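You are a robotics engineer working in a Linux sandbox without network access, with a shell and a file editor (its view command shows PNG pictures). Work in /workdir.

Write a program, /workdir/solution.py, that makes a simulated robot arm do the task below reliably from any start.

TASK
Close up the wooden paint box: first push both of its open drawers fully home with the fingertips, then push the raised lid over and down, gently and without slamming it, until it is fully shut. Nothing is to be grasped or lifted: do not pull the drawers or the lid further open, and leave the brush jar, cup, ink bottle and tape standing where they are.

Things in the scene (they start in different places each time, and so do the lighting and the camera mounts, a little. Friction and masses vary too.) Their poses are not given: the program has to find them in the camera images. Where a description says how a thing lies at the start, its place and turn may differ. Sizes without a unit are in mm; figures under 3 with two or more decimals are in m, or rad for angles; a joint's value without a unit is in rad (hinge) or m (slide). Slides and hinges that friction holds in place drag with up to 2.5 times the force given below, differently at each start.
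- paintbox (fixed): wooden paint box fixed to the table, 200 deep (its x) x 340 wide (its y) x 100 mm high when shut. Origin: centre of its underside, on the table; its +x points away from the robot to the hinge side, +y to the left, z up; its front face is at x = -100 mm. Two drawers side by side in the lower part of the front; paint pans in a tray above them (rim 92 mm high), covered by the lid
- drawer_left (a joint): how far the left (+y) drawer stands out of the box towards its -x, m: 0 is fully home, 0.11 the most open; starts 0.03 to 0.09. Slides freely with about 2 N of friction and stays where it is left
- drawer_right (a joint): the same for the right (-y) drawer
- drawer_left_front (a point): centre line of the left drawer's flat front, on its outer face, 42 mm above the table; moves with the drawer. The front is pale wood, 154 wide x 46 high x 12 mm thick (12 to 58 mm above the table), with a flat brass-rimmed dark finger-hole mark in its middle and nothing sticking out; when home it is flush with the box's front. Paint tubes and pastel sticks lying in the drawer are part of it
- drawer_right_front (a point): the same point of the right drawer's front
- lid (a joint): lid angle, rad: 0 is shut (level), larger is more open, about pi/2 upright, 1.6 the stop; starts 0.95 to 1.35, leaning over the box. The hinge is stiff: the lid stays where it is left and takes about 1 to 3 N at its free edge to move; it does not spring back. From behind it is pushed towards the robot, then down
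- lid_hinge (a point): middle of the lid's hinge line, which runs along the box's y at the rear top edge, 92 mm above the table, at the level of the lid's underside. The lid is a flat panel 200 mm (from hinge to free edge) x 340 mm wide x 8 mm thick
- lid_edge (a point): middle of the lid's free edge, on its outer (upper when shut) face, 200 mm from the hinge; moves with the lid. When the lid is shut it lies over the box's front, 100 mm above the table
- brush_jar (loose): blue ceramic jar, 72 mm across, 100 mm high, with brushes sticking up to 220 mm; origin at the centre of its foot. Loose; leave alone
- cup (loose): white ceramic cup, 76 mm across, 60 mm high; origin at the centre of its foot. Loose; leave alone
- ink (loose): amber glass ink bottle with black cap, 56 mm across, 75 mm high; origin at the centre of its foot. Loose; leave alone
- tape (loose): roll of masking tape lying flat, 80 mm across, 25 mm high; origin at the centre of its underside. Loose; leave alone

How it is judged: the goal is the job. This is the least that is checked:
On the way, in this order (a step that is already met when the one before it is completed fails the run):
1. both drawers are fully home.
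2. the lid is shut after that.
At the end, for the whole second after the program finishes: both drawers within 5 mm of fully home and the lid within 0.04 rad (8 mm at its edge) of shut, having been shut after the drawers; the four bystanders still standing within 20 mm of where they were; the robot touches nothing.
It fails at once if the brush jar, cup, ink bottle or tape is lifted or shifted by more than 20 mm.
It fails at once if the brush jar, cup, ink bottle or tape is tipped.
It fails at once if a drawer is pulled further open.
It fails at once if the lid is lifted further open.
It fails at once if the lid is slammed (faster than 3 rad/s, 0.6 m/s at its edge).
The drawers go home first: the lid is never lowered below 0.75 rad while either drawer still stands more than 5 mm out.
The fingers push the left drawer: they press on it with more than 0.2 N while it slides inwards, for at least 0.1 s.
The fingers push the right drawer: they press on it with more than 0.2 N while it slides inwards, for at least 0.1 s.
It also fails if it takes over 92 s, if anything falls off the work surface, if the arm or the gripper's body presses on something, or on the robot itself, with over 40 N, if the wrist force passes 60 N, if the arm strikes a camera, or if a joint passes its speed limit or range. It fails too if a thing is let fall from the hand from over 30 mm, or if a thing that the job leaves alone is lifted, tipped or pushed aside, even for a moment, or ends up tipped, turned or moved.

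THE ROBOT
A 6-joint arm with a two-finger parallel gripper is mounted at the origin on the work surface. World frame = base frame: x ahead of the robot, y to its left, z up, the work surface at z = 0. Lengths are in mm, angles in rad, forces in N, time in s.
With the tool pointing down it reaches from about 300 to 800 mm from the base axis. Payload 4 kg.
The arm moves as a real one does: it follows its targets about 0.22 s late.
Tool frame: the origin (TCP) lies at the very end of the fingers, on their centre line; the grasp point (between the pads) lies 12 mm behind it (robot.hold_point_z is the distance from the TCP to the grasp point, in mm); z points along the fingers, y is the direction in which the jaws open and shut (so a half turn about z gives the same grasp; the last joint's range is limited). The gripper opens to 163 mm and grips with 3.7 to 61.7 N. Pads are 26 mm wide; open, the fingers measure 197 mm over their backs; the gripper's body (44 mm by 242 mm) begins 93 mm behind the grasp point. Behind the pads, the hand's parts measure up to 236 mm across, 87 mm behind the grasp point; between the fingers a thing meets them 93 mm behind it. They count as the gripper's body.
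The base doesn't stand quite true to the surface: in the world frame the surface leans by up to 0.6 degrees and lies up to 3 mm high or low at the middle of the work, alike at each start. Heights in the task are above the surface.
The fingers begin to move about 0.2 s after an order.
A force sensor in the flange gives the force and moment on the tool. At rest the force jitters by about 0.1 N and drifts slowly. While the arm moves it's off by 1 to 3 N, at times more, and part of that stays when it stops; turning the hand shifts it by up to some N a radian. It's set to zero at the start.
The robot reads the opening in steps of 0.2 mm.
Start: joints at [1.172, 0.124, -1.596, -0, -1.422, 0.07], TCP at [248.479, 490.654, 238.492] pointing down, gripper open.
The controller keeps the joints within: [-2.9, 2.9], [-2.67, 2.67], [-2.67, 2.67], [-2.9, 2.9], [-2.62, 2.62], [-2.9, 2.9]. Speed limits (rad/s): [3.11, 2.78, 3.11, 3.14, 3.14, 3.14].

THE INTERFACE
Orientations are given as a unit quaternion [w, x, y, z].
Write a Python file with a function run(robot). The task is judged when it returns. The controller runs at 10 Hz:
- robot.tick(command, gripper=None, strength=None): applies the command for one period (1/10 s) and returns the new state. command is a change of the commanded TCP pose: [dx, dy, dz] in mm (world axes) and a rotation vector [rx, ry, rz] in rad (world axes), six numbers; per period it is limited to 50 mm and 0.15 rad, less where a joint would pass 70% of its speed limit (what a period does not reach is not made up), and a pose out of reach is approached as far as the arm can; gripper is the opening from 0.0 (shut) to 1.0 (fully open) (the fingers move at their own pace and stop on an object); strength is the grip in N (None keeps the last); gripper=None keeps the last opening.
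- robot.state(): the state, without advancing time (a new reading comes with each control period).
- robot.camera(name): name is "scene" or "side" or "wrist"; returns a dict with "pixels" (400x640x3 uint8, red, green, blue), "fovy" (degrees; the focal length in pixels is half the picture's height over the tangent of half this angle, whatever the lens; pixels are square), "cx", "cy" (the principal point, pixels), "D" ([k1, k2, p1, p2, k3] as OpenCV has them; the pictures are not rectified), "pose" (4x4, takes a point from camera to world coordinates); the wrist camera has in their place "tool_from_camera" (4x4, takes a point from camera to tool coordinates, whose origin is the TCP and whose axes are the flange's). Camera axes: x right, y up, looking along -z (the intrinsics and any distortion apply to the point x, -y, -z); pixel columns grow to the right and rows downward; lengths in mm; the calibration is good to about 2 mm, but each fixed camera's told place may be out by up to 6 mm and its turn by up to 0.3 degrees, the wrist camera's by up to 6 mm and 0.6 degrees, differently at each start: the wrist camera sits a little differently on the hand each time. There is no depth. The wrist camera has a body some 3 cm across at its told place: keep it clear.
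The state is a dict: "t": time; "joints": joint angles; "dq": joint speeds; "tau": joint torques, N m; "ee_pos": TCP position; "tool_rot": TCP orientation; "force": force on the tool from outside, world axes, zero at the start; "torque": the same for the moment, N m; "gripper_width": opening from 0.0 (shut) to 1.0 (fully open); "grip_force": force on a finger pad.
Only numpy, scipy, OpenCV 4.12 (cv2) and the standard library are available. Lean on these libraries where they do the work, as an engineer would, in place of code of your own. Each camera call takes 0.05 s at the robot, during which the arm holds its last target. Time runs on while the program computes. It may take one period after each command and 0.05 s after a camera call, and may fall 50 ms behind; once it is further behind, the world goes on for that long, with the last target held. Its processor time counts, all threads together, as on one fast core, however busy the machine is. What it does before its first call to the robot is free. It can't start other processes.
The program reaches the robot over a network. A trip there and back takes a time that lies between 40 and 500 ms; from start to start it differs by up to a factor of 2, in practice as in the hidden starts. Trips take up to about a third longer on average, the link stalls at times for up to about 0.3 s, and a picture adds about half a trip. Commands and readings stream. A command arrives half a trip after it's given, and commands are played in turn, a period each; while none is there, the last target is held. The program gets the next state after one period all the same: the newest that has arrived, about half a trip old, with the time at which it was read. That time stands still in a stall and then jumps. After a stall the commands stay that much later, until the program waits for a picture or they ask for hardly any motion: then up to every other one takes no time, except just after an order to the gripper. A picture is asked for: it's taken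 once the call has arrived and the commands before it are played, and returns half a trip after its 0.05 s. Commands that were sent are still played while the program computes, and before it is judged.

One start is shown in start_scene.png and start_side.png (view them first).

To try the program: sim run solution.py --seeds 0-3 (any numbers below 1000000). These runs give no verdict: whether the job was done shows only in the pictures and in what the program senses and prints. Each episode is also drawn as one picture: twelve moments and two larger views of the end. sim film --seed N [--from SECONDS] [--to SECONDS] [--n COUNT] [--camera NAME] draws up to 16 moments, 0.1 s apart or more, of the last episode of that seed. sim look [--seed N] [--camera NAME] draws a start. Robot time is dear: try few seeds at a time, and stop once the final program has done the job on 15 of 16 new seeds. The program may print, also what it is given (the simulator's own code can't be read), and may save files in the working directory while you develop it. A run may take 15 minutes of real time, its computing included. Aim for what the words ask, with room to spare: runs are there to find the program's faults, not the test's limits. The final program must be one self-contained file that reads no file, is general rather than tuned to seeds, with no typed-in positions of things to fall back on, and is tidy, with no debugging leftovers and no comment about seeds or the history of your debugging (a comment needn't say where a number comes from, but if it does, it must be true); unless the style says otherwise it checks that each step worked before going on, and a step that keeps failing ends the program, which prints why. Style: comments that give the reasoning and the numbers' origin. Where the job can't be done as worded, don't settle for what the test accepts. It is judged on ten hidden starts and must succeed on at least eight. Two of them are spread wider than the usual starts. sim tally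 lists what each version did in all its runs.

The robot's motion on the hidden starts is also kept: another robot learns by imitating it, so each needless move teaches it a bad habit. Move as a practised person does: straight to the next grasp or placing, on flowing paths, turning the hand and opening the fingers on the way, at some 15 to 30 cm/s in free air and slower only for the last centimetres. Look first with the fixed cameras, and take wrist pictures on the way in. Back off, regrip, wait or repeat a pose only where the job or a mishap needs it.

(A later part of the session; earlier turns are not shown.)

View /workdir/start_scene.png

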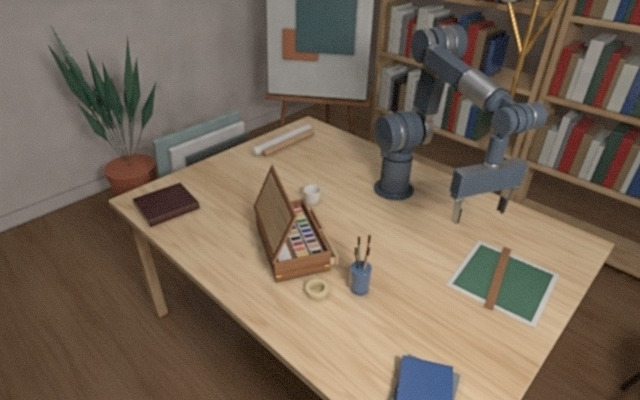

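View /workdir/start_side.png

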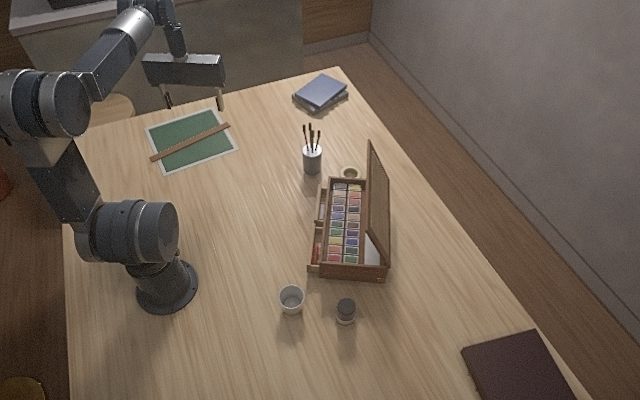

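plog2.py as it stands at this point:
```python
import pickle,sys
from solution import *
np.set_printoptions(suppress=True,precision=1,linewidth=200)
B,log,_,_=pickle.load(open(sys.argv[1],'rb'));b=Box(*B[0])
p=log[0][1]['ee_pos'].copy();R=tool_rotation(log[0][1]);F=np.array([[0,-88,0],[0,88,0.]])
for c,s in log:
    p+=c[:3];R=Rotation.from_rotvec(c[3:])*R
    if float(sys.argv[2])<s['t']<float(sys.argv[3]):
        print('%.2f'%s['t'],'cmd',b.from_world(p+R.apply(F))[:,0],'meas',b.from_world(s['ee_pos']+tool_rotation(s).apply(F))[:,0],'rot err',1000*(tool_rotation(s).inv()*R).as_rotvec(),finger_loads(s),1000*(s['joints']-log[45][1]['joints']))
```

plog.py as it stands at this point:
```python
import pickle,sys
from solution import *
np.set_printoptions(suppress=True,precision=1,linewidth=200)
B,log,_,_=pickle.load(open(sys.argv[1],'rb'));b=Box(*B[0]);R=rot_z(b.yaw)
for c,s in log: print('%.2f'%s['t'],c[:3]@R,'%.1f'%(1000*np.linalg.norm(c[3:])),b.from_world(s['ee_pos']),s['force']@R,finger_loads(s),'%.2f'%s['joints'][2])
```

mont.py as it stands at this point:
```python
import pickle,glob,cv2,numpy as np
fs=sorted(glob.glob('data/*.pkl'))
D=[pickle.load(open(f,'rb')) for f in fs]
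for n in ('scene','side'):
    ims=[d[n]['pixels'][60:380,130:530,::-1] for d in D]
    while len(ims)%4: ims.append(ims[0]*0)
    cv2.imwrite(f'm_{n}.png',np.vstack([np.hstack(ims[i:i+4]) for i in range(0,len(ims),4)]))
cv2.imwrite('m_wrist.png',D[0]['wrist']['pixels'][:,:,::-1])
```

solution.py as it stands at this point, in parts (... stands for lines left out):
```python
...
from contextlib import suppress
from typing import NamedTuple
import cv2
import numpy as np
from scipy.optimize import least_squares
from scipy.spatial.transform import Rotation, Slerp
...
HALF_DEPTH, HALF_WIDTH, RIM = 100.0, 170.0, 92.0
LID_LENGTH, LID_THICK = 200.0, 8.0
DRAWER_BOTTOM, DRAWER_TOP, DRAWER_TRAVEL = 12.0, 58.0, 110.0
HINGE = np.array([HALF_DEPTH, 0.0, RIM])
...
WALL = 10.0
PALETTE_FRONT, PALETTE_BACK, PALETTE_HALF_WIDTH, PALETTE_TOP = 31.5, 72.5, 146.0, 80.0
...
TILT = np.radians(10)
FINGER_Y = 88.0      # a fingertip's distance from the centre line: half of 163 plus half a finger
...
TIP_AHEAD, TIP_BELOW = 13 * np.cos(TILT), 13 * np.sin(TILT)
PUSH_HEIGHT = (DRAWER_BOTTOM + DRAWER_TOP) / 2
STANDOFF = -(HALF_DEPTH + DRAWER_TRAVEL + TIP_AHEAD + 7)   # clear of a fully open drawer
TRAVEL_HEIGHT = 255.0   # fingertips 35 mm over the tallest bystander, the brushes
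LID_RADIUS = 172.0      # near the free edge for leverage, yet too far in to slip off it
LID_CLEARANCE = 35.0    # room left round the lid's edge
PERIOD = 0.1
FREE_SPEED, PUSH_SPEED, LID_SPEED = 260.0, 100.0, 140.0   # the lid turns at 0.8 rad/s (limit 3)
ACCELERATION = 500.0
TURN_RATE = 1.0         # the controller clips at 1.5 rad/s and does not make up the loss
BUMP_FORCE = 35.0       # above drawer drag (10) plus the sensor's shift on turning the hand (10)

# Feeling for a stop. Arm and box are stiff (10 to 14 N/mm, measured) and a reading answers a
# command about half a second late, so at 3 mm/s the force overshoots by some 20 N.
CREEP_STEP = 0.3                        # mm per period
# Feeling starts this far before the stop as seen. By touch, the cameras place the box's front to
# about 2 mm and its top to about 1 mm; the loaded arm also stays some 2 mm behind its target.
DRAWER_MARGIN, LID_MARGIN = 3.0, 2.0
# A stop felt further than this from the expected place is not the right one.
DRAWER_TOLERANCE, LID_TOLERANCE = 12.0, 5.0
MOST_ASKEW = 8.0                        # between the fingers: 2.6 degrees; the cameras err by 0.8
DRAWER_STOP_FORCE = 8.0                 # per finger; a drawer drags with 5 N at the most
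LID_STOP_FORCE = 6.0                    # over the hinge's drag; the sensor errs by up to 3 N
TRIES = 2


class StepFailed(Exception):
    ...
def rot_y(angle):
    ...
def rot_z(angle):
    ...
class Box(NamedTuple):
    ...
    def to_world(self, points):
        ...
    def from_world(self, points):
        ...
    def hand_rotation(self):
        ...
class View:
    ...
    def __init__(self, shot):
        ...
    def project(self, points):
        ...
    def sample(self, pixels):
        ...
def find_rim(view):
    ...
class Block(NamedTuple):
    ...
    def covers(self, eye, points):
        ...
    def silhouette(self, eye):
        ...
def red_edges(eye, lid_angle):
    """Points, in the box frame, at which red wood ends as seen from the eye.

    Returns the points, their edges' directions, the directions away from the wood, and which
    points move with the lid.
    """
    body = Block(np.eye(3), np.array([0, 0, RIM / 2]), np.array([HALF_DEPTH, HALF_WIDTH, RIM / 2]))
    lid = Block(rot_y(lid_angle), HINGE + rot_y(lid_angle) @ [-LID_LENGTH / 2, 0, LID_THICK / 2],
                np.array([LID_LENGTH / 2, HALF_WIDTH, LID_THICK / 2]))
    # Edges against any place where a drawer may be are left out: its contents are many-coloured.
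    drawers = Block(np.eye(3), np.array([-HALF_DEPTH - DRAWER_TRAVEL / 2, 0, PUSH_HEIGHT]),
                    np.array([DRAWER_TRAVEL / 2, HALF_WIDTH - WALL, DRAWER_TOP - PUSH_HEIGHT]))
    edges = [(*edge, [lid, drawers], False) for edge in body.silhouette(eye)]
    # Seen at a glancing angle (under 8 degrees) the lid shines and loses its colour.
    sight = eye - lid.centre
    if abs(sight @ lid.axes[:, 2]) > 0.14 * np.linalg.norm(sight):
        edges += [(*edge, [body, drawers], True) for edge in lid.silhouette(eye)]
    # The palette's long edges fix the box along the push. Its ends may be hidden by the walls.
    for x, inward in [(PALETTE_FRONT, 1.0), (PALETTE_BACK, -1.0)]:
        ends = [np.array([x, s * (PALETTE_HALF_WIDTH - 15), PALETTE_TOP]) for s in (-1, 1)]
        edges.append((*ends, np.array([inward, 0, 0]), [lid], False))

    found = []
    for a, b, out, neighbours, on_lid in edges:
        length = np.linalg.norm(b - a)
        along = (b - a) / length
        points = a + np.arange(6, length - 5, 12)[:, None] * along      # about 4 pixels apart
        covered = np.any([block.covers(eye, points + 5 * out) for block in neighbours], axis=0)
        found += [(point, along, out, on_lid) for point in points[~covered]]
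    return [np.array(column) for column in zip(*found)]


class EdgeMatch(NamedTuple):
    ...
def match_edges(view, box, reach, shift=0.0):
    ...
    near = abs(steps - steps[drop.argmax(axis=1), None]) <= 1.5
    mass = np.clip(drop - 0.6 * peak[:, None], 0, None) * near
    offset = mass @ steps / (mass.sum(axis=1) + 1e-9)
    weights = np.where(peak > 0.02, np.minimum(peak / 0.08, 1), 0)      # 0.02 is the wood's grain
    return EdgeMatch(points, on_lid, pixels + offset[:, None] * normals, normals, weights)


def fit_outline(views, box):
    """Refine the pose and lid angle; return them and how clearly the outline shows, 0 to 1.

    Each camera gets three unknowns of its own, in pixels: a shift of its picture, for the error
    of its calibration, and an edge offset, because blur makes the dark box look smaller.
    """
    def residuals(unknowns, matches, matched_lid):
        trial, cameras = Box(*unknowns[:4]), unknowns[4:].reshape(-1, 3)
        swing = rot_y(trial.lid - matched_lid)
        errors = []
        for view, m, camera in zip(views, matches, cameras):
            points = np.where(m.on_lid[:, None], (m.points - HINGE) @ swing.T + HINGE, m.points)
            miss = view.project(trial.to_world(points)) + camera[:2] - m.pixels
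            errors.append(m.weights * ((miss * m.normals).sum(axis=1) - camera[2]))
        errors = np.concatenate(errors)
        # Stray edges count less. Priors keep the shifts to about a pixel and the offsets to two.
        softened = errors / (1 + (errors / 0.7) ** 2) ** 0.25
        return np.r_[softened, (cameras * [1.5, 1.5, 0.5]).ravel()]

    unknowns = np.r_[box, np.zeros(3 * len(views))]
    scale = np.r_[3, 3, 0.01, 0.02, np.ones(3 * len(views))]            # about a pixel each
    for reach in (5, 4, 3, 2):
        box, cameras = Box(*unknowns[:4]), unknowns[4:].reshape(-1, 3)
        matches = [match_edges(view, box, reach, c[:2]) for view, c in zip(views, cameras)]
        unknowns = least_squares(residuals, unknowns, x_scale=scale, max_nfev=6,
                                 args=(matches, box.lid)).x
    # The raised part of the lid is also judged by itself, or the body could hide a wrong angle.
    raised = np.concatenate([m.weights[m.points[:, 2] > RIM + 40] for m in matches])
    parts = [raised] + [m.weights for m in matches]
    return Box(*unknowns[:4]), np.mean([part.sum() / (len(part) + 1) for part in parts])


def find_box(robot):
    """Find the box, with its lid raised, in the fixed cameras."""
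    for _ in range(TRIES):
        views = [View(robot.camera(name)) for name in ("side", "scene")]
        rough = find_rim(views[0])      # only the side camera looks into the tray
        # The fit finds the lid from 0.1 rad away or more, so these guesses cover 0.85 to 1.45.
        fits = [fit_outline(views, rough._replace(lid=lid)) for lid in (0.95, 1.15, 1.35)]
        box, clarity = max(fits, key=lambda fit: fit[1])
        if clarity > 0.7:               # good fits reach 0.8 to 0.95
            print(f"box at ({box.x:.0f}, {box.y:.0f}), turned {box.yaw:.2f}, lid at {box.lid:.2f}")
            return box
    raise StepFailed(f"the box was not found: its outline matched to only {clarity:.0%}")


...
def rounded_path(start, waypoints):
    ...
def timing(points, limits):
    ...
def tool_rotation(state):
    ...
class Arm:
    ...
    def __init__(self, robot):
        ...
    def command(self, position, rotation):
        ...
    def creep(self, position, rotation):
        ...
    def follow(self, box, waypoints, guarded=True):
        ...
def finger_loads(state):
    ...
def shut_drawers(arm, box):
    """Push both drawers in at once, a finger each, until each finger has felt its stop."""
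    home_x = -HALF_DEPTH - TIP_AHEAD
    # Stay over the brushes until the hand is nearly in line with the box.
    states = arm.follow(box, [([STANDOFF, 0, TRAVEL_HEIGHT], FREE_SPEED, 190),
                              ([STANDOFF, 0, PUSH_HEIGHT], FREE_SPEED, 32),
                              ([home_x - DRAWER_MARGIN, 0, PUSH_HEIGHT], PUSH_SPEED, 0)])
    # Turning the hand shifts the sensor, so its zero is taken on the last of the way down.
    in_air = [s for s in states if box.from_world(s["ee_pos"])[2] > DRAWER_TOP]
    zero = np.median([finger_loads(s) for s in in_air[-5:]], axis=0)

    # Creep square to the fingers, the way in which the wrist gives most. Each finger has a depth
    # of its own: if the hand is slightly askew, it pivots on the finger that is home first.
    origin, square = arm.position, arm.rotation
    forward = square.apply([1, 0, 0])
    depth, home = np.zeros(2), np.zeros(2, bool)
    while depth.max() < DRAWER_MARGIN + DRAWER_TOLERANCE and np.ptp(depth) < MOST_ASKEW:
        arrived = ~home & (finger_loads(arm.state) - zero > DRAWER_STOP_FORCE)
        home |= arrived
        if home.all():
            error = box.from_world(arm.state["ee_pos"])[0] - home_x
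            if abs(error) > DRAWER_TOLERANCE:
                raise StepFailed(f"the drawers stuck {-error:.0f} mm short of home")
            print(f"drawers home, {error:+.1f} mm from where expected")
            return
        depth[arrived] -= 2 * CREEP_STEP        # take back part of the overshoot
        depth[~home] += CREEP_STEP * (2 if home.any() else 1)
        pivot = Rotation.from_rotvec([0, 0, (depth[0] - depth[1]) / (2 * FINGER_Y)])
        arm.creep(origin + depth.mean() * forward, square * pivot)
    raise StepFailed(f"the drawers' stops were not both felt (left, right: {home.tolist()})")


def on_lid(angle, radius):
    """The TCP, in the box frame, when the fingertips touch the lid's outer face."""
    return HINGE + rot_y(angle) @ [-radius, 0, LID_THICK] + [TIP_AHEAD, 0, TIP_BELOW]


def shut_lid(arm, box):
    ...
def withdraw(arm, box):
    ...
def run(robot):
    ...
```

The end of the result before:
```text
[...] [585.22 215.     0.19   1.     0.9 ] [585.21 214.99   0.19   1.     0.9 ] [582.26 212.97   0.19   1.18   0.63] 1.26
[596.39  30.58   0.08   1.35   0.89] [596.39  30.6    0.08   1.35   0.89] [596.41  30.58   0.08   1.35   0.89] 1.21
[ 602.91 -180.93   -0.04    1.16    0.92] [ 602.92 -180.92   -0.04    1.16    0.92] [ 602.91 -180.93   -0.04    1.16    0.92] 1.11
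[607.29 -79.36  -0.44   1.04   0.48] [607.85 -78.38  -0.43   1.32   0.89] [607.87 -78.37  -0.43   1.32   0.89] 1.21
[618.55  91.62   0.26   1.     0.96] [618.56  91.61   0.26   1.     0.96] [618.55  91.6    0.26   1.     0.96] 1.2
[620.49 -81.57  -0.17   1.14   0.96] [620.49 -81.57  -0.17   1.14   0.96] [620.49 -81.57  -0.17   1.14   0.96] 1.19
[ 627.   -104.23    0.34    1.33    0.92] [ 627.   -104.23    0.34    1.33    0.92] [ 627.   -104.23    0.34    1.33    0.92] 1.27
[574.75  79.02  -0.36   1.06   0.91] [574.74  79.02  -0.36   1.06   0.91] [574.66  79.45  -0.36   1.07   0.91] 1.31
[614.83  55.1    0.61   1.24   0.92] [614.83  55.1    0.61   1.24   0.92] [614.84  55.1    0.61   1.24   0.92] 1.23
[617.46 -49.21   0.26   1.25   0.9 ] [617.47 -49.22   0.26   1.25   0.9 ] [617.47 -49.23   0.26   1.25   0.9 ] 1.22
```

```bash
cd /workdir; cat > t12.py <<'E'
import pickle,glob
import numpy as np
np.set_printoptions(suppress=True,precision=2,linewidth=200)
src=open('solution.py').read()
A={};exec(src,A);B={};exec(src.replace("> 0.14 *",">= 0 *"),B)
D=[(lambda d:[d['side'],d['scene']])(pickle.load(open(f,'rb'))) for f in sorted(glob.glob('data/*.pkl'))]
D+=[sorted(pickle.load(open(f,'rb'))[2][:2],key=lambda s:s['pose'][0,3]) for f in sorted(glob.glob('runs*/*'))]
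for d in D:
    o=[]
    for M in (A,B):
        V=[M['View'](s) for s in d]; b=M['find_rim'](V[0])
        f,c=max([M['fit_outline'](V,b._replace(lid=l)) for l in (.95,1.15,1.35)],key=lambda x:x[1]);o.append(np.r_[f,c])
    if abs(o[1]-o[0]).max()>.02: print(o[0],(o[1]-o[0])*[1,1,176,172,1])
E
OMP_NUM_THREADS=1 python3 t12.py
```

```text
[597.58 -35.41   0.01   1.23   0.96] [ 0.3   0.03 -0.22 -1.87 -0.04]
[617.1  -25.96  -0.16   1.08   0.97] [-0.11  0.15 -0.87  1.37 -0.06]
[620.   -10.55  -0.22   1.32   0.93] [ 0.02  0.05  0.14  0.29 -0.13]
[592.44  14.77  -0.12   1.16   0.92] [ 0.04 -0.03 -0.78 -0.42 -0.09]
[632.59 -21.33  -0.19   1.27   0.96] [ 0.05  0.09  0.01  1.34 -0.09]
[606.6   77.91   0.22   0.97   0.9 ] [-0.06 -0.29 -0.12 -2.17 -0.1 ]
[636.96   4.43   0.12   1.19   0.86] [ 0.35  0.33 -0.06 -2.98 -0.09]
[616.13  69.57   0.06   0.97   0.93] [-0.14 -0.09 -0.16 -0.74 -0.06]
[ 574.85 -152.72   -0.33    1.27    0.95] [ 0.23  0.19 -0.43 -0.59 -0.04]
[585.21 214.99   0.19   1.     0.9 ] [-0.22  0.08 -0.27  1.41 -0.1 ]
[ 602.91 -180.93   -0.04    1.16    0.92] [ 0.33  0.59  0.95  0.59 -0.03]
[607.87 -78.37  -0.43   1.32   0.89] [ 0.09  0.21 -0.38  0.43 -0.04]
[618.55  91.62   0.26   1.     0.96] [ 0.31  0.37  0.67 -2.21 -0.04]
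[620.49 -81.57  -0.17   1.14   0.96] [ 0.12  0.03  0.54 -2.88 -0.05]
[574.75  79.02  -0.36   1.06   0.91] [-0.09  0.15 -0.09  0.25  0.  ]
```

```bash
cd /workdir; python3 - <<'E'
s=open('solution.py').read()
i=s.index("    # Seen at a glancing");j=s.index("    # The palette's long")
s=s[:i]+"    edges += [(*edge, [body, drawers], True) for edge in lid.silhouette(eye)]\n"+s[j:]
s=s.replace("clarity > 0.7:               # good fits reach 0.8 to 0.95","clarity > 0.6:               # good fits reach 0.75 or more")
open('solution.py','w').write(s)
E
mv runs/* runs_old/; cat solution.py wrap.txt > dev.py; sim run dev.py --seeds 23,28,29,31,32,33 || sim run dev.py --seeds 28-33; python3 plog2.py runs/596_30.pkl 4.8 9.5 | cut -c1-110;  python3 plog.py runs/596_30.pkl | tail -40
```

```text
seed 23: ran (26.94 s, 0.52 s of it while the program computed)
  peaks (forces smoothed over 0.04 s; joint_speed as a share of its limit): {'wrist_N': 29.4, 'joint_speed': 0.2}
  printed:
    box at (608, -78), turned -0.44, lid at 1.32
    the drawers' stops were not both felt (left, right: [True, False]); looking again
    box at (608, -78), turned -0.44, lid at 1.32
    giving up: the drawers' stops were not both felt (left, right: [True, False])
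seed 28: ran (17.39 s, 0.53 s of it while the program computed)
  peaks (forces smoothed over 0.04 s; joint_speed as a share of its limit): {'wrist_N': 25.09, 'joint_speed': 0.2}
  printed:
    box at (585, 215), turned 0.19, lid at 1.01
    drawers home, +0.9 mm from where expected
    lid shut, -1.1 mm from where expected
seed 29: ran (19.61 s, 0.46 s of it while the program computed)
  peaks (forces smoothed over 0.04 s; joint_speed as a share of its limit): {'wrist_N': 21.6, 'joint_speed': 0.24}
  printed:
    box at (596, 31), turned 0.08, lid at 1.35
    drawers home, +0.4 mm from where expected
    lid shut, -1.0 mm from where expected
seed 31: ran (31.72 s, 1.04 s of it while the program computed)
  peaks (forces smoothed over 0.04 s; joint_speed as a share of its limit): {'wrist_N': 30.08, 'joint_speed': 0.26}
  printed:
    box at (609, -227), turned -0.25, lid at 1.24
    the drawers' stops were not both felt (left, right: [True, False]); looking again
    box at (609, -227), turned -0.25, lid at 1.24
    drawers home, +4.2 mm from where expected
    lid shut, -1.0 mm from where expected
seed 32: ran (19.34 s, 0.64 s of it while the program computed)
  peaks (forces smoothed over 0.04 s; joint_speed as a share of its limit): {'wrist_N': 28.08, 'joint_speed': 0.23}
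  printed:
    box at (585, -14), turned -0.08, lid at 1.29
    drawers home, +1.1 mm from where expected
    lid shut, -1.0 mm from where expected
seed 33: ran (19.32 s, 0.44 s of it while the program computed)
  peaks (forces smoothed over 0.04 s; joint_speed as a share of its limit): {'wrist_N': 26.19, 'joint_speed': 0.24}
  printed:
    box at (578, -39), turned -0.21, lid at 1.34
    drawers home, +2.9 mm from where expected
    lid shut, -0.9 mm from where expected
seed 23 drawn, picture: /workdir/pics/film_32_23.png
seed 28 drawn, picture: /workdir/pics/film_32_28.png
seed 29 drawn, picture: /workdir/pics/film_32_29.png
seed 31 drawn, picture: /workdir/pics/film_32_31.png
seed 32 drawn, picture: /workdir/pics/film_32_32.png
seed 33 drawn, picture: /workdir/pics/film_32_33.png
6 run
4.83 cmd [-135.5 -135.5] meas [-186.7 -186.7] rot err [2.4 1.8 0.6] [-1.6  1.6] [  10.7 -203.2 -182.8   -2.4  
4.92 cmd [-125.6 -125.6] meas [-177. -177.] rot err [2.5 2.3 0.3] [-1.5  2.7] [   8.8 -170.7 -156.2   -2.1  -1
5.02 cmd [-118.3 -118.3] meas [-167.9 -167.9] rot err [2.4 2.1 0.2] [-1.4  2.9] [   7.2 -141.9 -131.5   -1.7  
5.13 cmd [-115.8 -115.8] meas [-156.9 -156.7] rot err [2.5 3.1 1.6] [1.9 2.6] [   5.3 -106.3 -100.1   -1.3   -
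5.21 cmd [-115.5 -115.5] meas [-149.8 -149.7] rot err [2.5 4.2 1.4] [2.  2.7] [  4.2 -84.1 -80.   -1.   -4.5  
5.33 cmd [-115.2 -115.2] meas [-137.8 -137.6] rot err [2.5 4.4 1.4] [2.6 3.3] [  2.4 -48.5 -46.8  -0.6  -2.2  
5.43 cmd [-114.9 -114.9] meas [-129.5 -129.3] rot err [2.4 4.2 1.4] [1.6 2.3] [  1.2 -24.7 -24.1  -0.3  -0.9  
5.53 cmd [-114.6 -114.6] meas [-124.3 -124.2] rot err [2.4 4.  1.4] [1.4 2.1] [  0.5 -10.2 -10.2  -0.2  -0.1  
5.62 cmd [-114.3 -114.3] meas [-121.8 -121.6] rot err [2.4 4.  1.4] [1.6 2.2] [ 0.2 -3.  -3.  -0.1  0.   0.2]
5.70 cmd [-114. -114.] meas [-120.7 -120.5] rot err [2.4 3.9 1.4] [1.8 2.3] [0. 0. 0. 0. 0. 0.]
5.83 cmd [-113.7 -113.7] meas [-119.9 -119.7] rot err [2.3 3.9 1.5] [2.3 2.4] [-0.1  2.2  2.2  0.1 -0.  -0.2]
5.91 cmd [-113.4 -113.4] meas [-119.5 -119.4] rot err [2.3 3.9 1.4] [2.1 2.5] [-0.2  3.2  3.2  0.1 -0.  -0.3]
6.03 cmd [-113.1 -113.1] meas [-119.1 -118.9] rot err [2.3 3.9 1.4] [2.  2.4] [-0.3  4.4  4.4  0.1 -0.  -0.4]
6.12 cmd [-112.8 -112.8] meas [-118.8 -118.7] rot err [2.3 3.9 1.4] [2.2 2.6] [-0.3  5.1  5.1  0.2 -0.  -0.4]
6.20 cmd [-112.5 -112.6] meas [-118.6 -118.4] rot err [2.3 3.9 1.4] [2.3 2.5] [-0.3  5.7  5.8  0.2 -0.  -0.5]
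6.33 cmd [-112.3 -112.3] meas [-118.2 -118. ] rot err [2.3 3.9 1.4] [2.3 2.5] [-0.4  6.7  6.8  0.2 -0.  -0.5]
6.38 cmd [-112. -112.] meas [-118.1 -117.9] rot err [2.3 3.9 1.4] [2.2 2.6] [-0.4  7.1  7.2  0.2 -0.  -0.5]
6.47 cmd [-111.7 -111.7] meas [-117.8 -117.6] rot err [2.3 3.9 1.4] [2.5 2.7] [-0.4  7.8  7.9  0.2 -0.  -0.6]
6.60 cmd [-111.4 -111.4] meas [-117.5 -117.3] rot err [2.3 3.9 1.4] [2.4 2.9] [-0.5  8.7  8.9  0.3 -0.  -0.7]
6.71 cmd [-111.1 -111.1] meas [-117.2 -117. ] rot err [2.3 3.9 1.4] [2.4 2.8] [-0.5  9.5  9.7  0.3 -0.  -0.7]
6.83 cmd [-110.8 -110.8] meas [-116.8 -116.7] rot err [2.3 3.8 1.4] [2.3 2.8] [-0.6 10.4 10.6  0.3 -0.  -0.8]
6.91 cmd [-110.5 -110.5] meas [-116.6 -116.4] rot err [2.3 3.8 1.4] [2.4 2.7] [-0.6 11.  11.2  0.3 -0.  -0.8]
6.99 cmd [-110.2 -110.2] meas [-116.4 -116.2] rot err [2.2 3.8 1.4] [2.4 2.7] [-0.7 11.7 11.9  0.3 -0.  -0.9]
7.13 cmd [-109.9 -109.9] meas [-116.  -115.8] rot err [2.2 3.8 1.4] [2.6 3. ] [-0.7 12.7 13.   0.4 -0.1 -0.9]
7.23 cmd [-109.6 -109.6] meas [-115.7 -115.5] rot err [2.2 3.8 1.3] [2.7 3.1] [-0.8 13.5 13.7  0.4 -0.1 -1. ]
7.33 cmd [-109.3 -109.3] meas [-115.4 -115.3] rot err [2.2 3.8 1.4] [2.7 3. ] [-0.8 14.2 14.4  0.4 -0.  -1. ]
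7.42 cmd [-109. -109.] meas [-115.2 -115. ] rot err [2.2 3.8 1.4] [2.6 2.7] [-0.8 14.9 15.1  0.4 -0.  -1.1]
7.52 cmd [-108.7 -108.7] meas [-114.9 -114.7] rot err [2.2 3.7 1.4] [2.7 2.9] [-0.9 15.6 15.9  0.5 -0.1 -1.1]
7.62 cmd [-108.4 -108.4] meas [-114.6 -114.4] rot err [2.2 3.7 1.3] [2.9 3.1] [-0.9 16.4 16.7  0.5 -0.1 -1.2]
7.72 cmd [-108.1 -108.1] meas [-114.3 -114.1] rot err [2.2 3.7 1.3] [3.  3.3] [-1.  17.2 17.5  0.5 -0.1 -1.2]
7.83 cmd [-107.8 -107.8] meas [-114.  -113.9] rot err [2.2 3.7 1.3] [2.9 3.2] [-1.  17.9 18.3  0.5 -0.1 -1.3]
7.92 cmd [-107.5 -107.5] meas [-113.7 -113.6] rot err [2.2 3.7 1.3] [3.  3.2] [-1.  18.7 19.1  0.5 -0.1 -1.3]
8.00 cmd [-107.2 -107.2] meas [-113.5 -113.4] rot err [2.2 3.6 1.3] [3.1 3.3] [-1.1 19.3 19.6  0.5 -0.1 -1.4]
8.10 cmd [-106.9 -106.9] meas [-113.2 -113.1] rot err [2.2 3.6 1.3] [3.1 3.3] [-1.1 20.  20.4  0.6 -0.1 -1.4]
8.22 cmd [-106.6 -106.6] meas [-112.9 -112.8] rot err [2.1 3.6 1.4] [3.4 3.1] [-1.2 20.9 21.3  0.6 -0.1 -1.6]
8.33 cmd [-106.3 -106.3] meas [-112.9 -112.7] rot err [2.2 4.4 1.8] [4.3 3.1] [-1.2 21.7 22.2  0.6 -0.9 -2. ]
8.38 cmd [-106.  -106.1] meas [-112.9 -112.6] rot err [2.2 4.7 2. ] [5. 3.] [-1.2 22.1 22.6  0.6 -1.2 -2.1]
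8.53 cmd [-105.8 -105.8] meas [-112.8 -112.5] rot err [2.3 5.6 2.5] [6.5 2.9] [-1.2 23.1 23.7  0.6 -2.2 -2.7]
8.63 cmd [-106.3 -105.2] meas [-112.8 -112.4] rot err [ 2.3  6.2 -4. ] [7.6 2.8] [-1.2 23.7 24.4  0.6 -2.9 -3.
8.72 cmd [-106.3 -104.6] meas [-112.8 -112.3] rot err [ 2.3  6.7 -7.1] [8.3 2.7] [-1.2 24.3 25.   0.6 -3.4 -3.
8.83 cmd [-106.3 -104. ] meas [-112.8 -112.2] rot err [  2.3   7.4 -10. ] [9.7 2.8] [-1.2 25.1 25.9  0.6 -4.2 
8.88 cmd [-106.3 -103.4] meas [-112.8 -112.2] rot err [  2.3   7.7 -13.3] [9.8 2.9] [-1.2 25.3 26.2  0.6 -4.5 
8.88 cmd [-106.3 -102.8] meas [-112.8 -112.2] rot err [  2.3   7.7 -16.7] [9.8 2.9] [-1.2 25.3 26.2  0.6 -4.5 
9.09 cmd [-106.3 -102.8] meas [-112.8 -112. ] rot err [  2.    8.6 -15.1] [4.8 9.6] [-1.6 26.3 27.3  1.2 -5.6 
9.17 cmd [-108.1 -104.5] meas [-112.9 -111.9] rot err [  1.8   9.  -14.5] [ 2.5 12.5] [-1.7 26.7 27.8  1.5 -6.
9.30 cmd [-113.2 -109.6] meas [-113.  -111.9] rot err [  1.6   9.7 -13.5] [-0.2 16. ] [-2.  27.3 28.4  1.9 -6.
9.43 cmd [-119.6 -116.1] meas [-113.2 -111.8] rot err [  1.5  10.5 -11.9] [-1.7 19.3] [ -2.1  27.9  29.    2.1
12.41 [-12.   0.  -7.] 0.0 [ 83.3  -0.7 262.7] [ 2.4 -7.7  1.7] [-2.2 -0.5] -1.34
12.52 [-11.3  -0.   -8.1] 0.0 [ 70.7  -0.9 260.2] [ 6.8 -2.3  2. ] [-1.9 -5.1] -1.39
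12.57 [-10.7   0.   -8.9] 0.0 [ 64.2  -1.  258.4] [ 6.5 -2.9  1.4] [-2.1 -4.6] -1.41
12.71 [-9.9 -0.  -9.8] 0.0 [ 46.1  -1.5 252. ] [ 6.5 -2.   3.1] [-2.4 -4.5] -1.48
12.82 [ -9.1  -0.  -10.5] 0.0 [ 32.6  -1.5 245.6] [ 6.3 -4.6  4. ] [-2.6 -4.3] -1.54
12.89 [ -8.2   0.  -11.2] 0.0 [ 23.6  -1.5 240.5] [ 5.2 -5.   5.3] [-2.4 -3.7] -1.57
13.03 [ -7.2   0.  -11.8] 0.0 [  7.4  -1.5 229.2] [ 2.9 -4.4  6.2] [-1.7 -2.3] -1.64
13.13 [ -6.3   0.  -12.4] 0.0 [ -3.3  -1.5 220.2] [ 2.6 -5.6  6.3] [-1.9 -1.8] -1.68
13.22 [ -5.2  -0.  -12.9] 0.0 [-11.6  -1.5 212. ] [ 1.3 -6.8  6.4] [-1.6 -0.8] -1.71
13.33 [ -4.3   0.  -13.2] 0.0 [-22.2  -1.5 199.5] [ 0.9 -7.1  6.5] [-1.8 -0.3] -1.76
13.43 [ -3.1  -0.  -13.5] 0.0 [-30.4  -1.5 188.1] [ 0.6 -7.7  7. ] [-2.   0.1] -1.80
13.51 [ -1.9  -0.  -12.1] 0.0 [-35.9  -1.4 179.1] [ 0.1 -7.5  6.5] [-1.8  0.5] -1.83
13.62 [-1.1 -0.  -7.3] 0.0 [-43.4  -1.4 164.6] [ 0.1 -7.8  6.2] [-1.9  0.7] -1.86
13.72 [-0.4  0.  -2.4] 0.0 [-48.5  -1.3 151.6] [-0.6 -9.   6.2] [-1.7  1.2] -1.89
13.82 [ 0.   0.  -0.3] 0.0 [-51.9  -0.9 139.6] [-0.6 -9.9  5.7] [-1.7  1.2] -1.92
13.91 [ 0.   0.  -0.3] 0.0 [-54.   -0.5 129.6] [  0.1 -10.2   5.2] [-1.6  0.6] -1.93
14.03 [ 0.   0.  -0.3] 0.0 [-56.6  -0.  115.9] [  3.2 -10.    3.9] [-2.5 -1.4] -1.95
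14.12 [ 0.   0.  -0.3] 0.0 [-57.6   0.3 109.8] [ 3.8 -9.6  3.8] [-2.4 -2. ] -1.96
14.22 [ 0.   0.  -0.3] 0.0 [-58.    0.5 106.9] [ 3.3 -9.8  4.2] [-2.2 -1.8] -1.96
14.33 [ 0.   0.  -0.3] 0.0 [-58.1   0.5 105.9] [ 2.7 -9.9  4.5] [-2.2 -1.2] -1.97
14.42 [ 0.   0.  -0.3] 0.0 [-58.1   0.5 105.3] [ 3.  -9.5  4.4] [-2.3 -1.3] -1.97
14.50 [ 0.   0.  -0.3] 0.0 [-58.2   0.5 104.8] [ 3.2 -9.7  4.6] [-2.4 -1.6] -1.97
14.63 [ 0.   0.  -0.3] 0.0 [-58.3   0.5 104. ] [ 3.8 -8.7  4.4] [-2.9 -1.6] -1.97
14.72 [ 0.   0.  -0.3] 0.0 [-58.4   0.6 103.6] [ 4.1 -8.4  4.9] [-3.  -1.9] -1.97
14.82 [ 0.   0.  -0.3] 0.0 [-58.6   0.6 103.2] [ 4.5 -8.2  4.6] [-3.2 -2. ] -1.97
14.93 [ 0.   0.  -0.3] 0.0 [-58.7   0.6 102.8] [ 4.1 -7.9  4.1] [-3.1 -1.7] -1.97
15.03 [ 0.   0.  -0.3] 0.0 [-58.7   0.6 102.4] [ 4.4 -7.5  4.4] [-3.2 -1.9] -1.97
15.12 [ 0.   0.  -0.3] 0.0 [-58.8   0.6 102.1] [ 4.6 -7.8  4.4] [-3.4 -1.8] -1.97
15.23 [ 0.   0.  -0.3] 0.0 [-58.8   0.6 101.8] [ 4.5 -7.7  4.4] [-3.3 -1.8] -1.97
15.30 [ 0.   0.  -0.3] 0.0 [-58.8   0.6 101.6] [ 4.5 -7.9  4.5] [-3.3 -1.9] -1.97
15.42 [ 0.   0.  -0.3] 0.0 [-58.8   0.5 101.3] [ 3.3 -6.8  8.1] [-3.2 -1.4] -1.97
15.53 [ 0.   0.  -0.3] 0.0 [-58.7   0.5 101.3] [ 2.  -6.7 10.3] [-2.6 -1.2] -1.97
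15.61 [ 0.   0.  -0.3] 0.0 [-58.7   0.5 101.2] [ 0.7 -6.7 12.4] [-2.1 -0.7] -1.97
15.72 [0.  0.  2.5] 0.0 [-58.7   0.5 101.2] [-0.7 -6.9 15.9] [-1.8 -0.3] -1.97
15.82 [0.  0.  7.3] 0.0 [-58.7   0.5 101.1] [-2.1 -6.8 18.9] [-1.3  0.1] -1.97
15.93 [ 0.   0.  12.2] 0.0 [-58.6   0.5 101.1] [-3.6 -6.8 21.4] [-0.8  0.6] -1.97
16.02 [ 0.   0.  15.9] 0.0 [-58.7   0.5 101. ] [-4.  -6.7 22.7] [-0.8  0.8] -1.97
16.13 [ 0.   0.  12.2] 0.0 [-58.7   0.5 101.1] [-2.6 -6.7 21.5] [-1.3  0.1] -1.97
16.21 [0.  0.  7.3] 0.0 [-59.4   0.5 101.5] [ 3.2 -7.6  2.3] [-2.7 -0.9] -1.97
16.32 [0.  0.  2.5] 0.0 [-63.9   0.2 106.7] [ 1.1 -7.5 -0.6] [-1.3  0.3] -1.97
```

```bash
cd /workdir; ls runs; python3 plog2.py runs/60[78]_-78.pkl 7 10.5 | cut -c1-100; echo;  python3 plog2.py runs/60[89]_-22*.pkl 8 12.5 | cut -c1-100
```

```text
577_-39.pkl
584_-14.pkl
584_215.pkl
596_30.pkl
607_-78.pkl
608_-227.pkl
7.06 cmd [-110.2 -110.2] meas [-112.6 -112.6] rot err [ 0.3 -0.4  0.2] [2.1 4. ] [-11.2  22.6  24.7 
7.06 cmd [-109.9 -109.9] meas [-112.6 -112.6] rot err [ 0.3 -0.4  0.2] [2.1 4. ] [-11.2  22.6  24.7 
7.06 cmd [-109.9 -109.9] meas [-112.6 -112.6] rot err [ 0.3 -0.4  0.2] [2.1 4. ] [-11.2  22.6  24.7 
7.35 cmd [-109.9 -109.9] meas [-111.8 -111.7] rot err [ 0.  -0.6  0.1] [1.9 3.8] [-12.1  24.4  26.8 
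7.46 cmd [-109.6 -109.6] meas [-111.5 -111.5] rot err [-0.  -0.7  0.1] [2.1 3.8] [-12.3  24.9  27.4 
7.56 cmd [-109.3 -109.3] meas [-111.4 -111.4] rot err [-0.1 -0.7  0. ] [2.1 3.8] [-12.4  25.2  27.8 
7.67 cmd [-109. -109.] meas [-111.2 -111.1] rot err [-0.2 -0.8  0. ] [2.1 3.8] [-12.7  25.6  28.3   
7.73 cmd [-108.7 -108.7] meas [-111. -111.] rot err [-0.2 -0.9  0. ] [2.1 3.8] [-12.8  25.9  28.7   
7.82 cmd [-108.4 -108.4] meas [-110.8 -110.8] rot err [-0.3 -0.9  0. ] [1.9 3.9] [-12.9  26.3  29.1 
7.96 cmd [-108.1 -108.1] meas [-110.5 -110.5] rot err [-0.4 -1.   0. ] [2.3 4. ] [-13.2  26.8  29.8 
8.07 cmd [-107.8 -107.8] meas [-110.2 -110.2] rot err [-0.5 -1.1  0. ] [2.1 3.9] [-13.5  27.4  30.6 
8.16 cmd [-107.5 -107.5] meas [-109.9 -109.9] rot err [-0.5 -1.2  0. ] [2.2 4.1] [-13.8  28.   31.3 
8.27 cmd [-107.2 -107.2] meas [-109.6 -109.5] rot err [-0.6 -1.3 -0. ] [2.  3.9] [-14.1  28.6  32.2 
8.36 cmd [-106.9 -106.9] meas [-109.3 -109.3] rot err [-0.7 -1.4 -0. ] [2.3 3.9] [-14.4  29.2  32.9 
8.45 cmd [-106.6 -106.6] meas [-109.  -108.9] rot err [-0.8 -1.5 -0. ] [2.1 4. ] [-14.7  29.8  33.6 
8.53 cmd [-106.4 -106.3] meas [-108.7 -108.7] rot err [-0.9 -1.5  0.2] [2.6 3.8] [-14.9  30.3  34.2 
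8.63 cmd [-106.1 -106.1] meas [-108.7 -108.5] rot err [-0.8 -1.1  0.6] [3.9 3.7] [-15.1  30.9  34.9 
8.76 cmd [-105.8 -105.8] meas [-108.6 -108.4] rot err [-0.6 -0.5  1.1] [5.4 3.7] [-15.4  31.6  35.8 
8.84 cmd [-105.5 -105.5] meas [-108.6 -108.3] rot err [-0.5 -0.1  1.4] [6.6 3.8] [-15.5  32.1  36.3 
8.97 cmd [-105.2 -105.2] meas [-108.5 -108.2] rot err [-0.3  0.5  1.9] [8.2 3.7] [-15.7  32.8  37.2 
9.07 cmd [-104.9 -104.9] meas [-108.5 -108.1] rot err [-0.2  1.   2.2] [9.4 3.8] [-15.9  33.4  37.9 
9.17 cmd [-105.5 -104.3] meas [-108.5 -108. ] rot err [-0.1  1.5 -4.2] [10.8  3.8] [-16.1  33.9  38.
9.21 cmd [-105.5 -103.7] meas [-108.5 -108. ] rot err [-0.1  1.7 -7.4] [11.5  3.7] [-16.2  34.1  38.
9.35 cmd [-105.5 -103.1] meas [-108.4 -107.8] rot err [  0.1   2.5 -10.2] [13.3  3.7] [-16.4  34.9  
9.43 cmd [-105.5 -102.5] meas [-108.4 -107.8] rot err [  0.2   2.8 -13.4] [14.2  3.6] [-16.6  35.3  
9.56 cmd [-105.5 -101.9] meas [-108.4 -107.4] rot err [  0.3   3.2 -15. ] [14.8  3.9] [-16.8  36.   
9.63 cmd [-105.5 -101.3] meas [-108.4 -107.3] rot err [  0.3   3.4 -17.4] [12.6  6. ] [-16.9  36.3  
9.76 cmd [-105.5 -100.7] meas [-108.5 -107.2] rot err [  0.    4.1 -19.7] [ 9.  10.8] [-17.4  36.8  
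9.86 cmd [-108.  -103.3] meas [-108.6 -107.1] rot err [ -0.    4.8 -18.8] [ 5.8 14.4] [-17.7  37.4  
9.95 cmd [-115.2 -110.5] meas [-108.6 -107. ] rot err [  0.    5.5 -17.8] [ 3.2 18. ] [-17.9  37.9  
10.07 cmd [-125.  -120.4] meas [-108.8 -106.9] rot err [  0.2   6.5 -16. ] [ 0.3 21.9] [-18.2  38.7 
10.16 cmd [-134.9 -130.3] meas [-109.1 -106.9] rot err [  0.4   7.6 -13.5] [-0. 24.] [-18.4  39.2  4
10.23 cmd [-144.7 -140.2] meas [-109.4 -106.9] rot err [  0.5   8.1 -11.3] [-0.1 24.5] [-18.4  39.3 
10.36 cmd [-154.5 -150.1] meas [-109.8 -107. ] rot err [ 0.1  7.4 -9.4] [ 0.2 15.9] [-18.4  37.6  43
10.45 cmd [-164.3 -160.1] meas [-111.3 -107.7] rot err [-2.5  1.5 -4.1] [0.2 0.3] [-16.3  28.1  35.3

8.03 cmd [-109.6 -109.6] meas [-112.9 -113.4] rot err [ 0.1  0.4 -3. ] [2.8 1.7] [  7.2 132.6 141.1 
8.16 cmd [-109.3 -109.3] meas [-112.6 -113.1] rot err [ 0.   0.5 -2.9] [3.  1.9] [  7.3 133.5 142.2 
8.26 cmd [-109. -109.] meas [-112.3 -112.8] rot err [ 0.   0.6 -3. ] [3.  1.9] [  7.3 134.1 143.    
8.36 cmd [-108.7 -108.7] meas [-112.1 -112.6] rot err [-0.   0.7 -2.9] [3.2 2.1] [  7.4 134.8 143.8 
8.47 cmd [-108.4 -108.4] meas [-111.8 -112.3] rot err [-0.   0.7 -2.9] [3.2 1.8] [  7.5 135.5 144.7 
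8.57 cmd [-108.1 -108.1] meas [-111.5 -112. ] rot err [-0.   0.8 -2.9] [3.2 2. ] [  7.5 136.3 145.6 
8.68 cmd [-107.8 -107.8] meas [-111.2 -111.7] rot err [-0.1  0.9 -2.9] [3.3 2.2] [  7.6 137.  146.4 
8.77 cmd [-107.5 -107.5] meas [-111.  -111.5] rot err [-0.1  1.  -2.8] [3.4 2.1] [  7.6 137.6 147.2 
8.86 cmd [-107.2 -107.2] meas [-110.8 -111.3] rot err [-0.1  1.  -2.8] [3.3 2.1] [  7.7 138.2 147.9 
8.89 cmd [-106.9 -106.9] meas [-110.7 -111.2] rot err [-0.1  1.1 -2.9] [3.5 2.1] [  7.7 138.4 148.2 
8.89 cmd [-106.6 -106.6] meas [-110.7 -111.2] rot err [-0.1  1.1 -2.9] [3.5 2.1] [  7.7 138.4 148.2 
9.15 cmd [-106.6 -106.6] meas [-110.  -110.5] rot err [-0.2  1.2 -2.7] [3.4 2. ] [  7.9 140.2 150.4 
9.26 cmd [-106.3 -106.3] meas [-109.7 -110.2] rot err [-0.2  1.3 -2.8] [3.3 2. ] [  7.9 140.8 151.2 
9.36 cmd [-106.1 -106.1] meas [-109.5 -110. ] rot err [-0.2  1.3 -2.7] [3.2 2. ] [  8.  141.3 151.8 
9.44 cmd [-105.8 -105.8] meas [-109.4 -109.9] rot err [-0.2  1.3 -2.7] [3.3 1.9] [  8.  141.6 152.2 
9.57 cmd [-105.5 -105.5] meas [-109.1 -109.6] rot err [-0.2  1.4 -2.6] [3.3 2.1] [  8.1 142.3 153.  
9.66 cmd [-105.2 -105.2] meas [-108.9 -109.4] rot err [-0.2  1.4 -2.7] [3.8 1.9] [  8.1 142.8 153.8 
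9.74 cmd [-104.9 -104.9] meas [-108.9 -109.3] rot err [-0.3  2.  -2.6] [4.8 2. ] [  8.1 143.4 154.4 
9.87 cmd [-104.6 -104.6] meas [-108.8 -109.3] rot err [-0.3  2.7 -2.5] [5.8 1.7] [  8.1 144.1 155.3 
9.97 cmd [-104.3 -104.3] meas [-108.8 -109.2] rot err [-0.3  3.4 -2.5] [7.1 1.6] [  8.1 144.8 156.1 
10.07 cmd [-104. -104.] meas [-108.8 -109.2] rot err [-0.4  4.  -2.4] [8.3 1.6] [  8.1 145.4 156.8  
10.13 cmd [-104.6 -103.4] meas [-108.7 -109.1] rot err [-0.4  4.5 -9.2] [9.  1.5] [  8.1 145.8 157.3
10.22 cmd [-104.6 -102.8] meas [-108.7 -109.1] rot err [ -0.5   5.  -12.6] [10.3  1.6] [  8.1 146.3 
10.38 cmd [-104.6 -102.2] meas [-108.7 -109. ] rot err [ -0.5   6.  -15.5] [11.9  1.4] [  8.1 147.2 
10.46 cmd [-104.6 -101.6] meas [-108.7 -108.8] rot err [ -0.6   6.3 -18.1] [11.9  1.4] [  8.1 147.7 
10.57 cmd [-104.6 -101. ] meas [-108.7 -108.6] rot err [ -0.6   6.6 -19.9] [9.3 5. ] [  8.1 148.2 16
10.67 cmd [-107.1 -103.6] meas [-108.8 -108.5] rot err [ -0.7   7.  -19. ] [6.2 8.9] [  8.1 148.5 16
10.76 cmd [-114.4 -110.8] meas [-108.8 -108.4] rot err [ -0.7   7.6 -18. ] [ 3.2 12.8] [  8.1 149.  
10.83 cmd [-124.2 -120.7] meas [-108.9 -108.3] rot err [ -0.8   8.1 -16.9] [ 0.8 15.9] [  8.1 149.4 
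10.97 cmd [-134.  -130.6] meas [-109.3 -108.3] rot err [ -0.9   9.1 -14.1] [-0.9 19.2] [  8.1 149.9 
11.07 cmd [-143.9 -140.5] meas [-109.7 -108.3] rot err [ -0.9   9.1 -11.5] [-1.1 17.1] [  8.1 149.2 
11.17 cmd [-153.7 -150.4] meas [-111.5 -108.9] rot err [-0.5  3.9 -3.6] [-0.1  0.1] [  8.2 140.5 153
11.24 cmd [-163.5 -160.4] meas [-114.6 -111.6] rot err [-0.1 -1.2 -1.1] [-0.5 -1.1] [  8.2 126.2 141
11.38 cmd [-173.3 -170.3] meas [-126.7 -123.5] rot err [-0.  -2.1  1.6] [-0.5 -1.2] [  8.2  91.2 106
11.47 cmd [-183.1 -180.3] meas [-135.9 -132.5] rot err [ 0.  -2.3  3.7] [-0.6 -1.3] [  8.2  66.   81
11.51 cmd [-192.9 -190.2] meas [-140.  -136.5] rot err [ 0.  -2.3  5.2] [-0.5 -1.4] [  8.2  54.7  70
11.66 cmd [-202.7 -200.2] meas [-154.4 -150.6] rot err [ 0.1 -2.8  7.6] [-0.6 -1.1] [  7.9  14.3  30
11.76 cmd [-212.5 -210.2] meas [-163.8 -160.2] rot err [ 0.5 -3.9  7.8] [-0.6 -1. ] [  5.9 -13.4   3
11.85 cmd [-221.8 -219.7] meas [-172.9 -169.5] rot err [ 0.9 -3.5  7.6] [-0.4 -1. ] [  3.6 -39.5 -20
11.97 cmd [-228.  -226.1] meas [-184.6 -181.6] rot err [ 0.5 -2.5  6.4] [-0.  -0.8] [  0.8 -73.7 -51
12.01 cmd [-230.5 -228.8] meas [-188.8 -185.9] rot err [ 0.5 -2.3  6.8] [-0.5 -1. ] [ -0.1 -86.  -62
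12.17 cmd [-230.5 -229.1] meas [-204.4 -201.9] rot err [ 0.4 -1.8  6.2] [-0.3 -0.9] [  -3.2 -134.4 -
12.28 cmd [-230.4 -229.2] meas [-214.8 -212.5] rot err [ 0.3 -0.9  6.7] [-0.3 -1. ] [  -5.2 -169.3 -
12.37 cmd [-230.2 -229.4] meas [-221.8 -219.7] rot err [ 0.3 -0.7  7.8] [-0.  -0.7] [  -6.6 -198.4 -
12.47 cmd [-230.  -229.6] meas [-226.9 -225. ] rot err [ 0.2 -0.8  9.1] [ 0.2 -0.5] [  -7.7 -229.  -
```

```bash
cd /workdir; python3 - <<'E'
s=open('solution.py').read()
def r(a,b):
    global s
    assert a in s,a
    s=s.replace(a,b)
def between(a,b,new):
    global s
    i=s.index(a);j=s.index(b,i); s=s[:i]+new+s[j:]
between("    while depth.max()","def on_lid",'''    while True:
        arrived = ~home & (finger_loads(arm.state) - zero > DRAWER_STOP_FORCE)
        home |= arrived
        error = box.from_world(arm.state["ee_pos"])[0] - home_x
        if home.all():
            break
        askew = (square.inv() * tool_rotation(arm.state)).as_rotvec()[2]
        if error > DRAWER_TOLERANCE or abs(askew) > MOST_ASKEW:
            raise StepFailed(f"the drawers' stops were not both felt (left, right: {home})")
        depth[arrived] -= 2 * CREEP_STEP        # take back part of the overshoot
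        depth[~home] += CREEP_STEP
        pivot = Rotation.from_rotvec([0, 0, (depth[0] - depth[1]) / (2 * FINGER_Y)])
        arm.creep(origin + depth.mean() * forward, square * pivot)
    if error < -DRAWER_TOLERANCE:
        raise StepFailed(f"the drawers stuck {-error:.0f} mm short of home")
    print(f"drawers home, {error:+.1f} mm from where expected")


''')
r("MOST_ASKEW = 8.0                        # between the fingers: 2.6 degrees; the cameras err by 0.8","MOST_ASKEW = np.radians(2)              # by touch, the box's turn is seen to within 0.8 degrees")
r('''# Feeling starts this far before the stop as seen. By touch, the cameras place the box's front to
# about 2 mm and its top to about 1 mm; the loaded arm also stays some 2 mm behind its target.''','''# Feeling starts this far before the expected stop. By touch, the box's front lies -1 to +5 mm from
# where it is seen and the shut lid 1 mm low; the loaded arm also stays 2 mm behind its target.''')
r("DRAWER_MARGIN, LID_MARGIN = 3.0, 2.0","DRAWER_MARGIN, LID_MARGIN = 2.0, 2.0")
open('solution.py','w').write(s)
E
mv runs/* runs_old/; cat solution.py wrap.txt > dev.py; sim run dev.py --seeds 23,31,34,35 | grep -v drawn; sed -n 1,70p solution.py; awk 'length>100' solution.py
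```

```text
seed 23: ran (20.22 s, 0.57 s of it while the program computed)
  peaks (forces smoothed over 0.04 s; joint_speed as a share of its limit): {'wrist_N': 20.57, 'joint_speed': 0.23}
  printed:
    box at (608, -78), turned -0.44, lid at 1.32
    drawers home, +5.0 mm from where expected
    lid shut, -0.9 mm from where expected
seed 31: ran (20.47 s, 0.41 s of it while the program computed)
  peaks (forces smoothed over 0.04 s; joint_speed as a share of its limit): {'wrist_N': 20.78, 'joint_speed': 0.26}
  printed:
    box at (609, -227), turned -0.25, lid at 1.24
    drawers home, +4.2 mm from where expected
    lid shut, -1.0 mm from where expected
seed 34: ran (18.09 s, 0.68 s of it while the program computed)
  peaks (forces smoothed over 0.04 s; joint_speed as a share of its limit): {'wrist_N': 25.56, 'joint_speed': 0.21}
  printed:
    box at (615, 36), turned 0.05, lid at 1.11
    drawers home, -0.3 mm from where expected
    lid shut, -1.1 mm from where expected
seed 35: ran (20.15 s, 0.45 s of it while the program computed)
  peaks (forces smoothed over 0.04 s; joint_speed as a share of its limit): {'wrist_N': 21.37, 'joint_speed': 0.28}
  printed:
    box at (596, -107), turned 0.13, lid at 1.31
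    drawers home, +7.0 mm from where expected
    lid shut, -0.9 mm from where expected
4 run
"""Close up the paint box: both drawers first, then the lid.

The box is found by fitting its outline in the two fixed cameras. The open fingers stand about
as far apart as the middles of the two drawers, so one straight push shuts both and keeps the
hand on the box's centre line, away from the things that stand off its ends. The hand then goes
over the lid's edge and brings the lid down along its arc. The cameras are only good to some
millimetres, so both pushes end by feel, against the hard stop.

Units are mm, rad, N and s. "Box frame" is the task's: x towards the hinge, y left, z up.
"""
from contextlib import suppress
from typing import NamedTuple

import cv2
import numpy as np
from scipy.optimize import least_squares
from scipy.spatial.transform import Rotation, Slerp

# The box, from the task's description.
HALF_DEPTH, HALF_WIDTH, RIM = 100.0, 170.0, 92.0
LID_LENGTH, LID_THICK = 200.0, 8.0
DRAWER_BOTTOM, DRAWER_TOP, DRAWER_TRAVEL = 12.0, 58.0, 110.0
HINGE = np.array([HALF_DEPTH, 0.0, RIM])
# The tray's wall and the white palette that lies in it, as they show in the camera pictures.
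WALL = 10.0
PALETTE_FRONT, PALETTE_BACK, PALETTE_HALF_WIDTH, PALETTE_TOP = 31.5, 72.5, 146.0, 80.0

# The fingers point forward by this much. That keeps the wrist camera some 35 mm from the
# underside of the lowest lid (0.95 rad); much more would fold the elbow up to its limit.
TILT = np.radians(10)
FINGER_Y = 88.0      # a fingertip's distance from the centre line: half of 163 plus half a finger
# A fingertip is 26 mm wide. Its front edge pushes the drawer and its rear edge the lid; they lie
# this far before and behind the TCP, and the rear one this far below it.
TIP_AHEAD, TIP_BELOW = 13 * np.cos(TILT), 13 * np.sin(TILT)

PUSH_HEIGHT = (DRAWER_BOTTOM + DRAWER_TOP) / 2
STANDOFF = -(HALF_DEPTH + DRAWER_TRAVEL + TIP_AHEAD + 7)   # clear of a fully open drawer
TRAVEL_HEIGHT = 255.0   # fingertips 35 mm over the tallest bystander, the brushes
LID_RADIUS = 172.0      # near the free edge for leverage, yet too far in to slip off it
LID_CLEARANCE = 35.0    # room left round the lid's edge

PERIOD = 0.1
FREE_SPEED, PUSH_SPEED, LID_SPEED = 260.0, 100.0, 140.0   # the lid turns at 0.8 rad/s (limit 3)
ACCELERATION = 500.0
TURN_RATE = 1.0         # the controller clips at 1.5 rad/s and does not make up the loss
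BUMP_FORCE = 35.0       # above drawer drag (10) plus the sensor's shift on turning the hand (10)

# Feeling for a stop. Arm and box are stiff (10 to 14 N/mm, measured) and a reading answers a
# command about half a second late, so at 3 mm/s the force overshoots by some 20 N.
CREEP_STEP = 0.3                        # mm per period
# Feeling starts this far before the expected stop. By touch, the box's front lies -1 to +5 mm from
# where it is seen and the shut lid 1 mm low; the loaded arm also stays 2 mm behind its target.
DRAWER_MARGIN, LID_MARGIN = 2.0, 2.0
# A stop felt further than this from the expected place is not the right one.
DRAWER_TOLERANCE, LID_TOLERANCE = 12.0, 5.0
MOST_ASKEW = np.radians(2)              # by touch, the box's turn is seen to within 0.8 degrees
DRAWER_STOP_FORCE = 8.0                 # per finger; a drawer drags with 5 N at the most
LID_STOP_FORCE = 6.0                    # over the hinge's drag; the sensor errs by up to 3 N
TRIES = 2


class StepFailed(Exception):
    """A step did not have the result it should have."""


def rot_y(angle):
    return Rotation.from_rotvec([0, angle, 0]).as_matrix()


def rot_z(angle):
    # Start the arc 0.18 rad (31 mm) behind the lid, for the errors of its angle and the box's place.
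```

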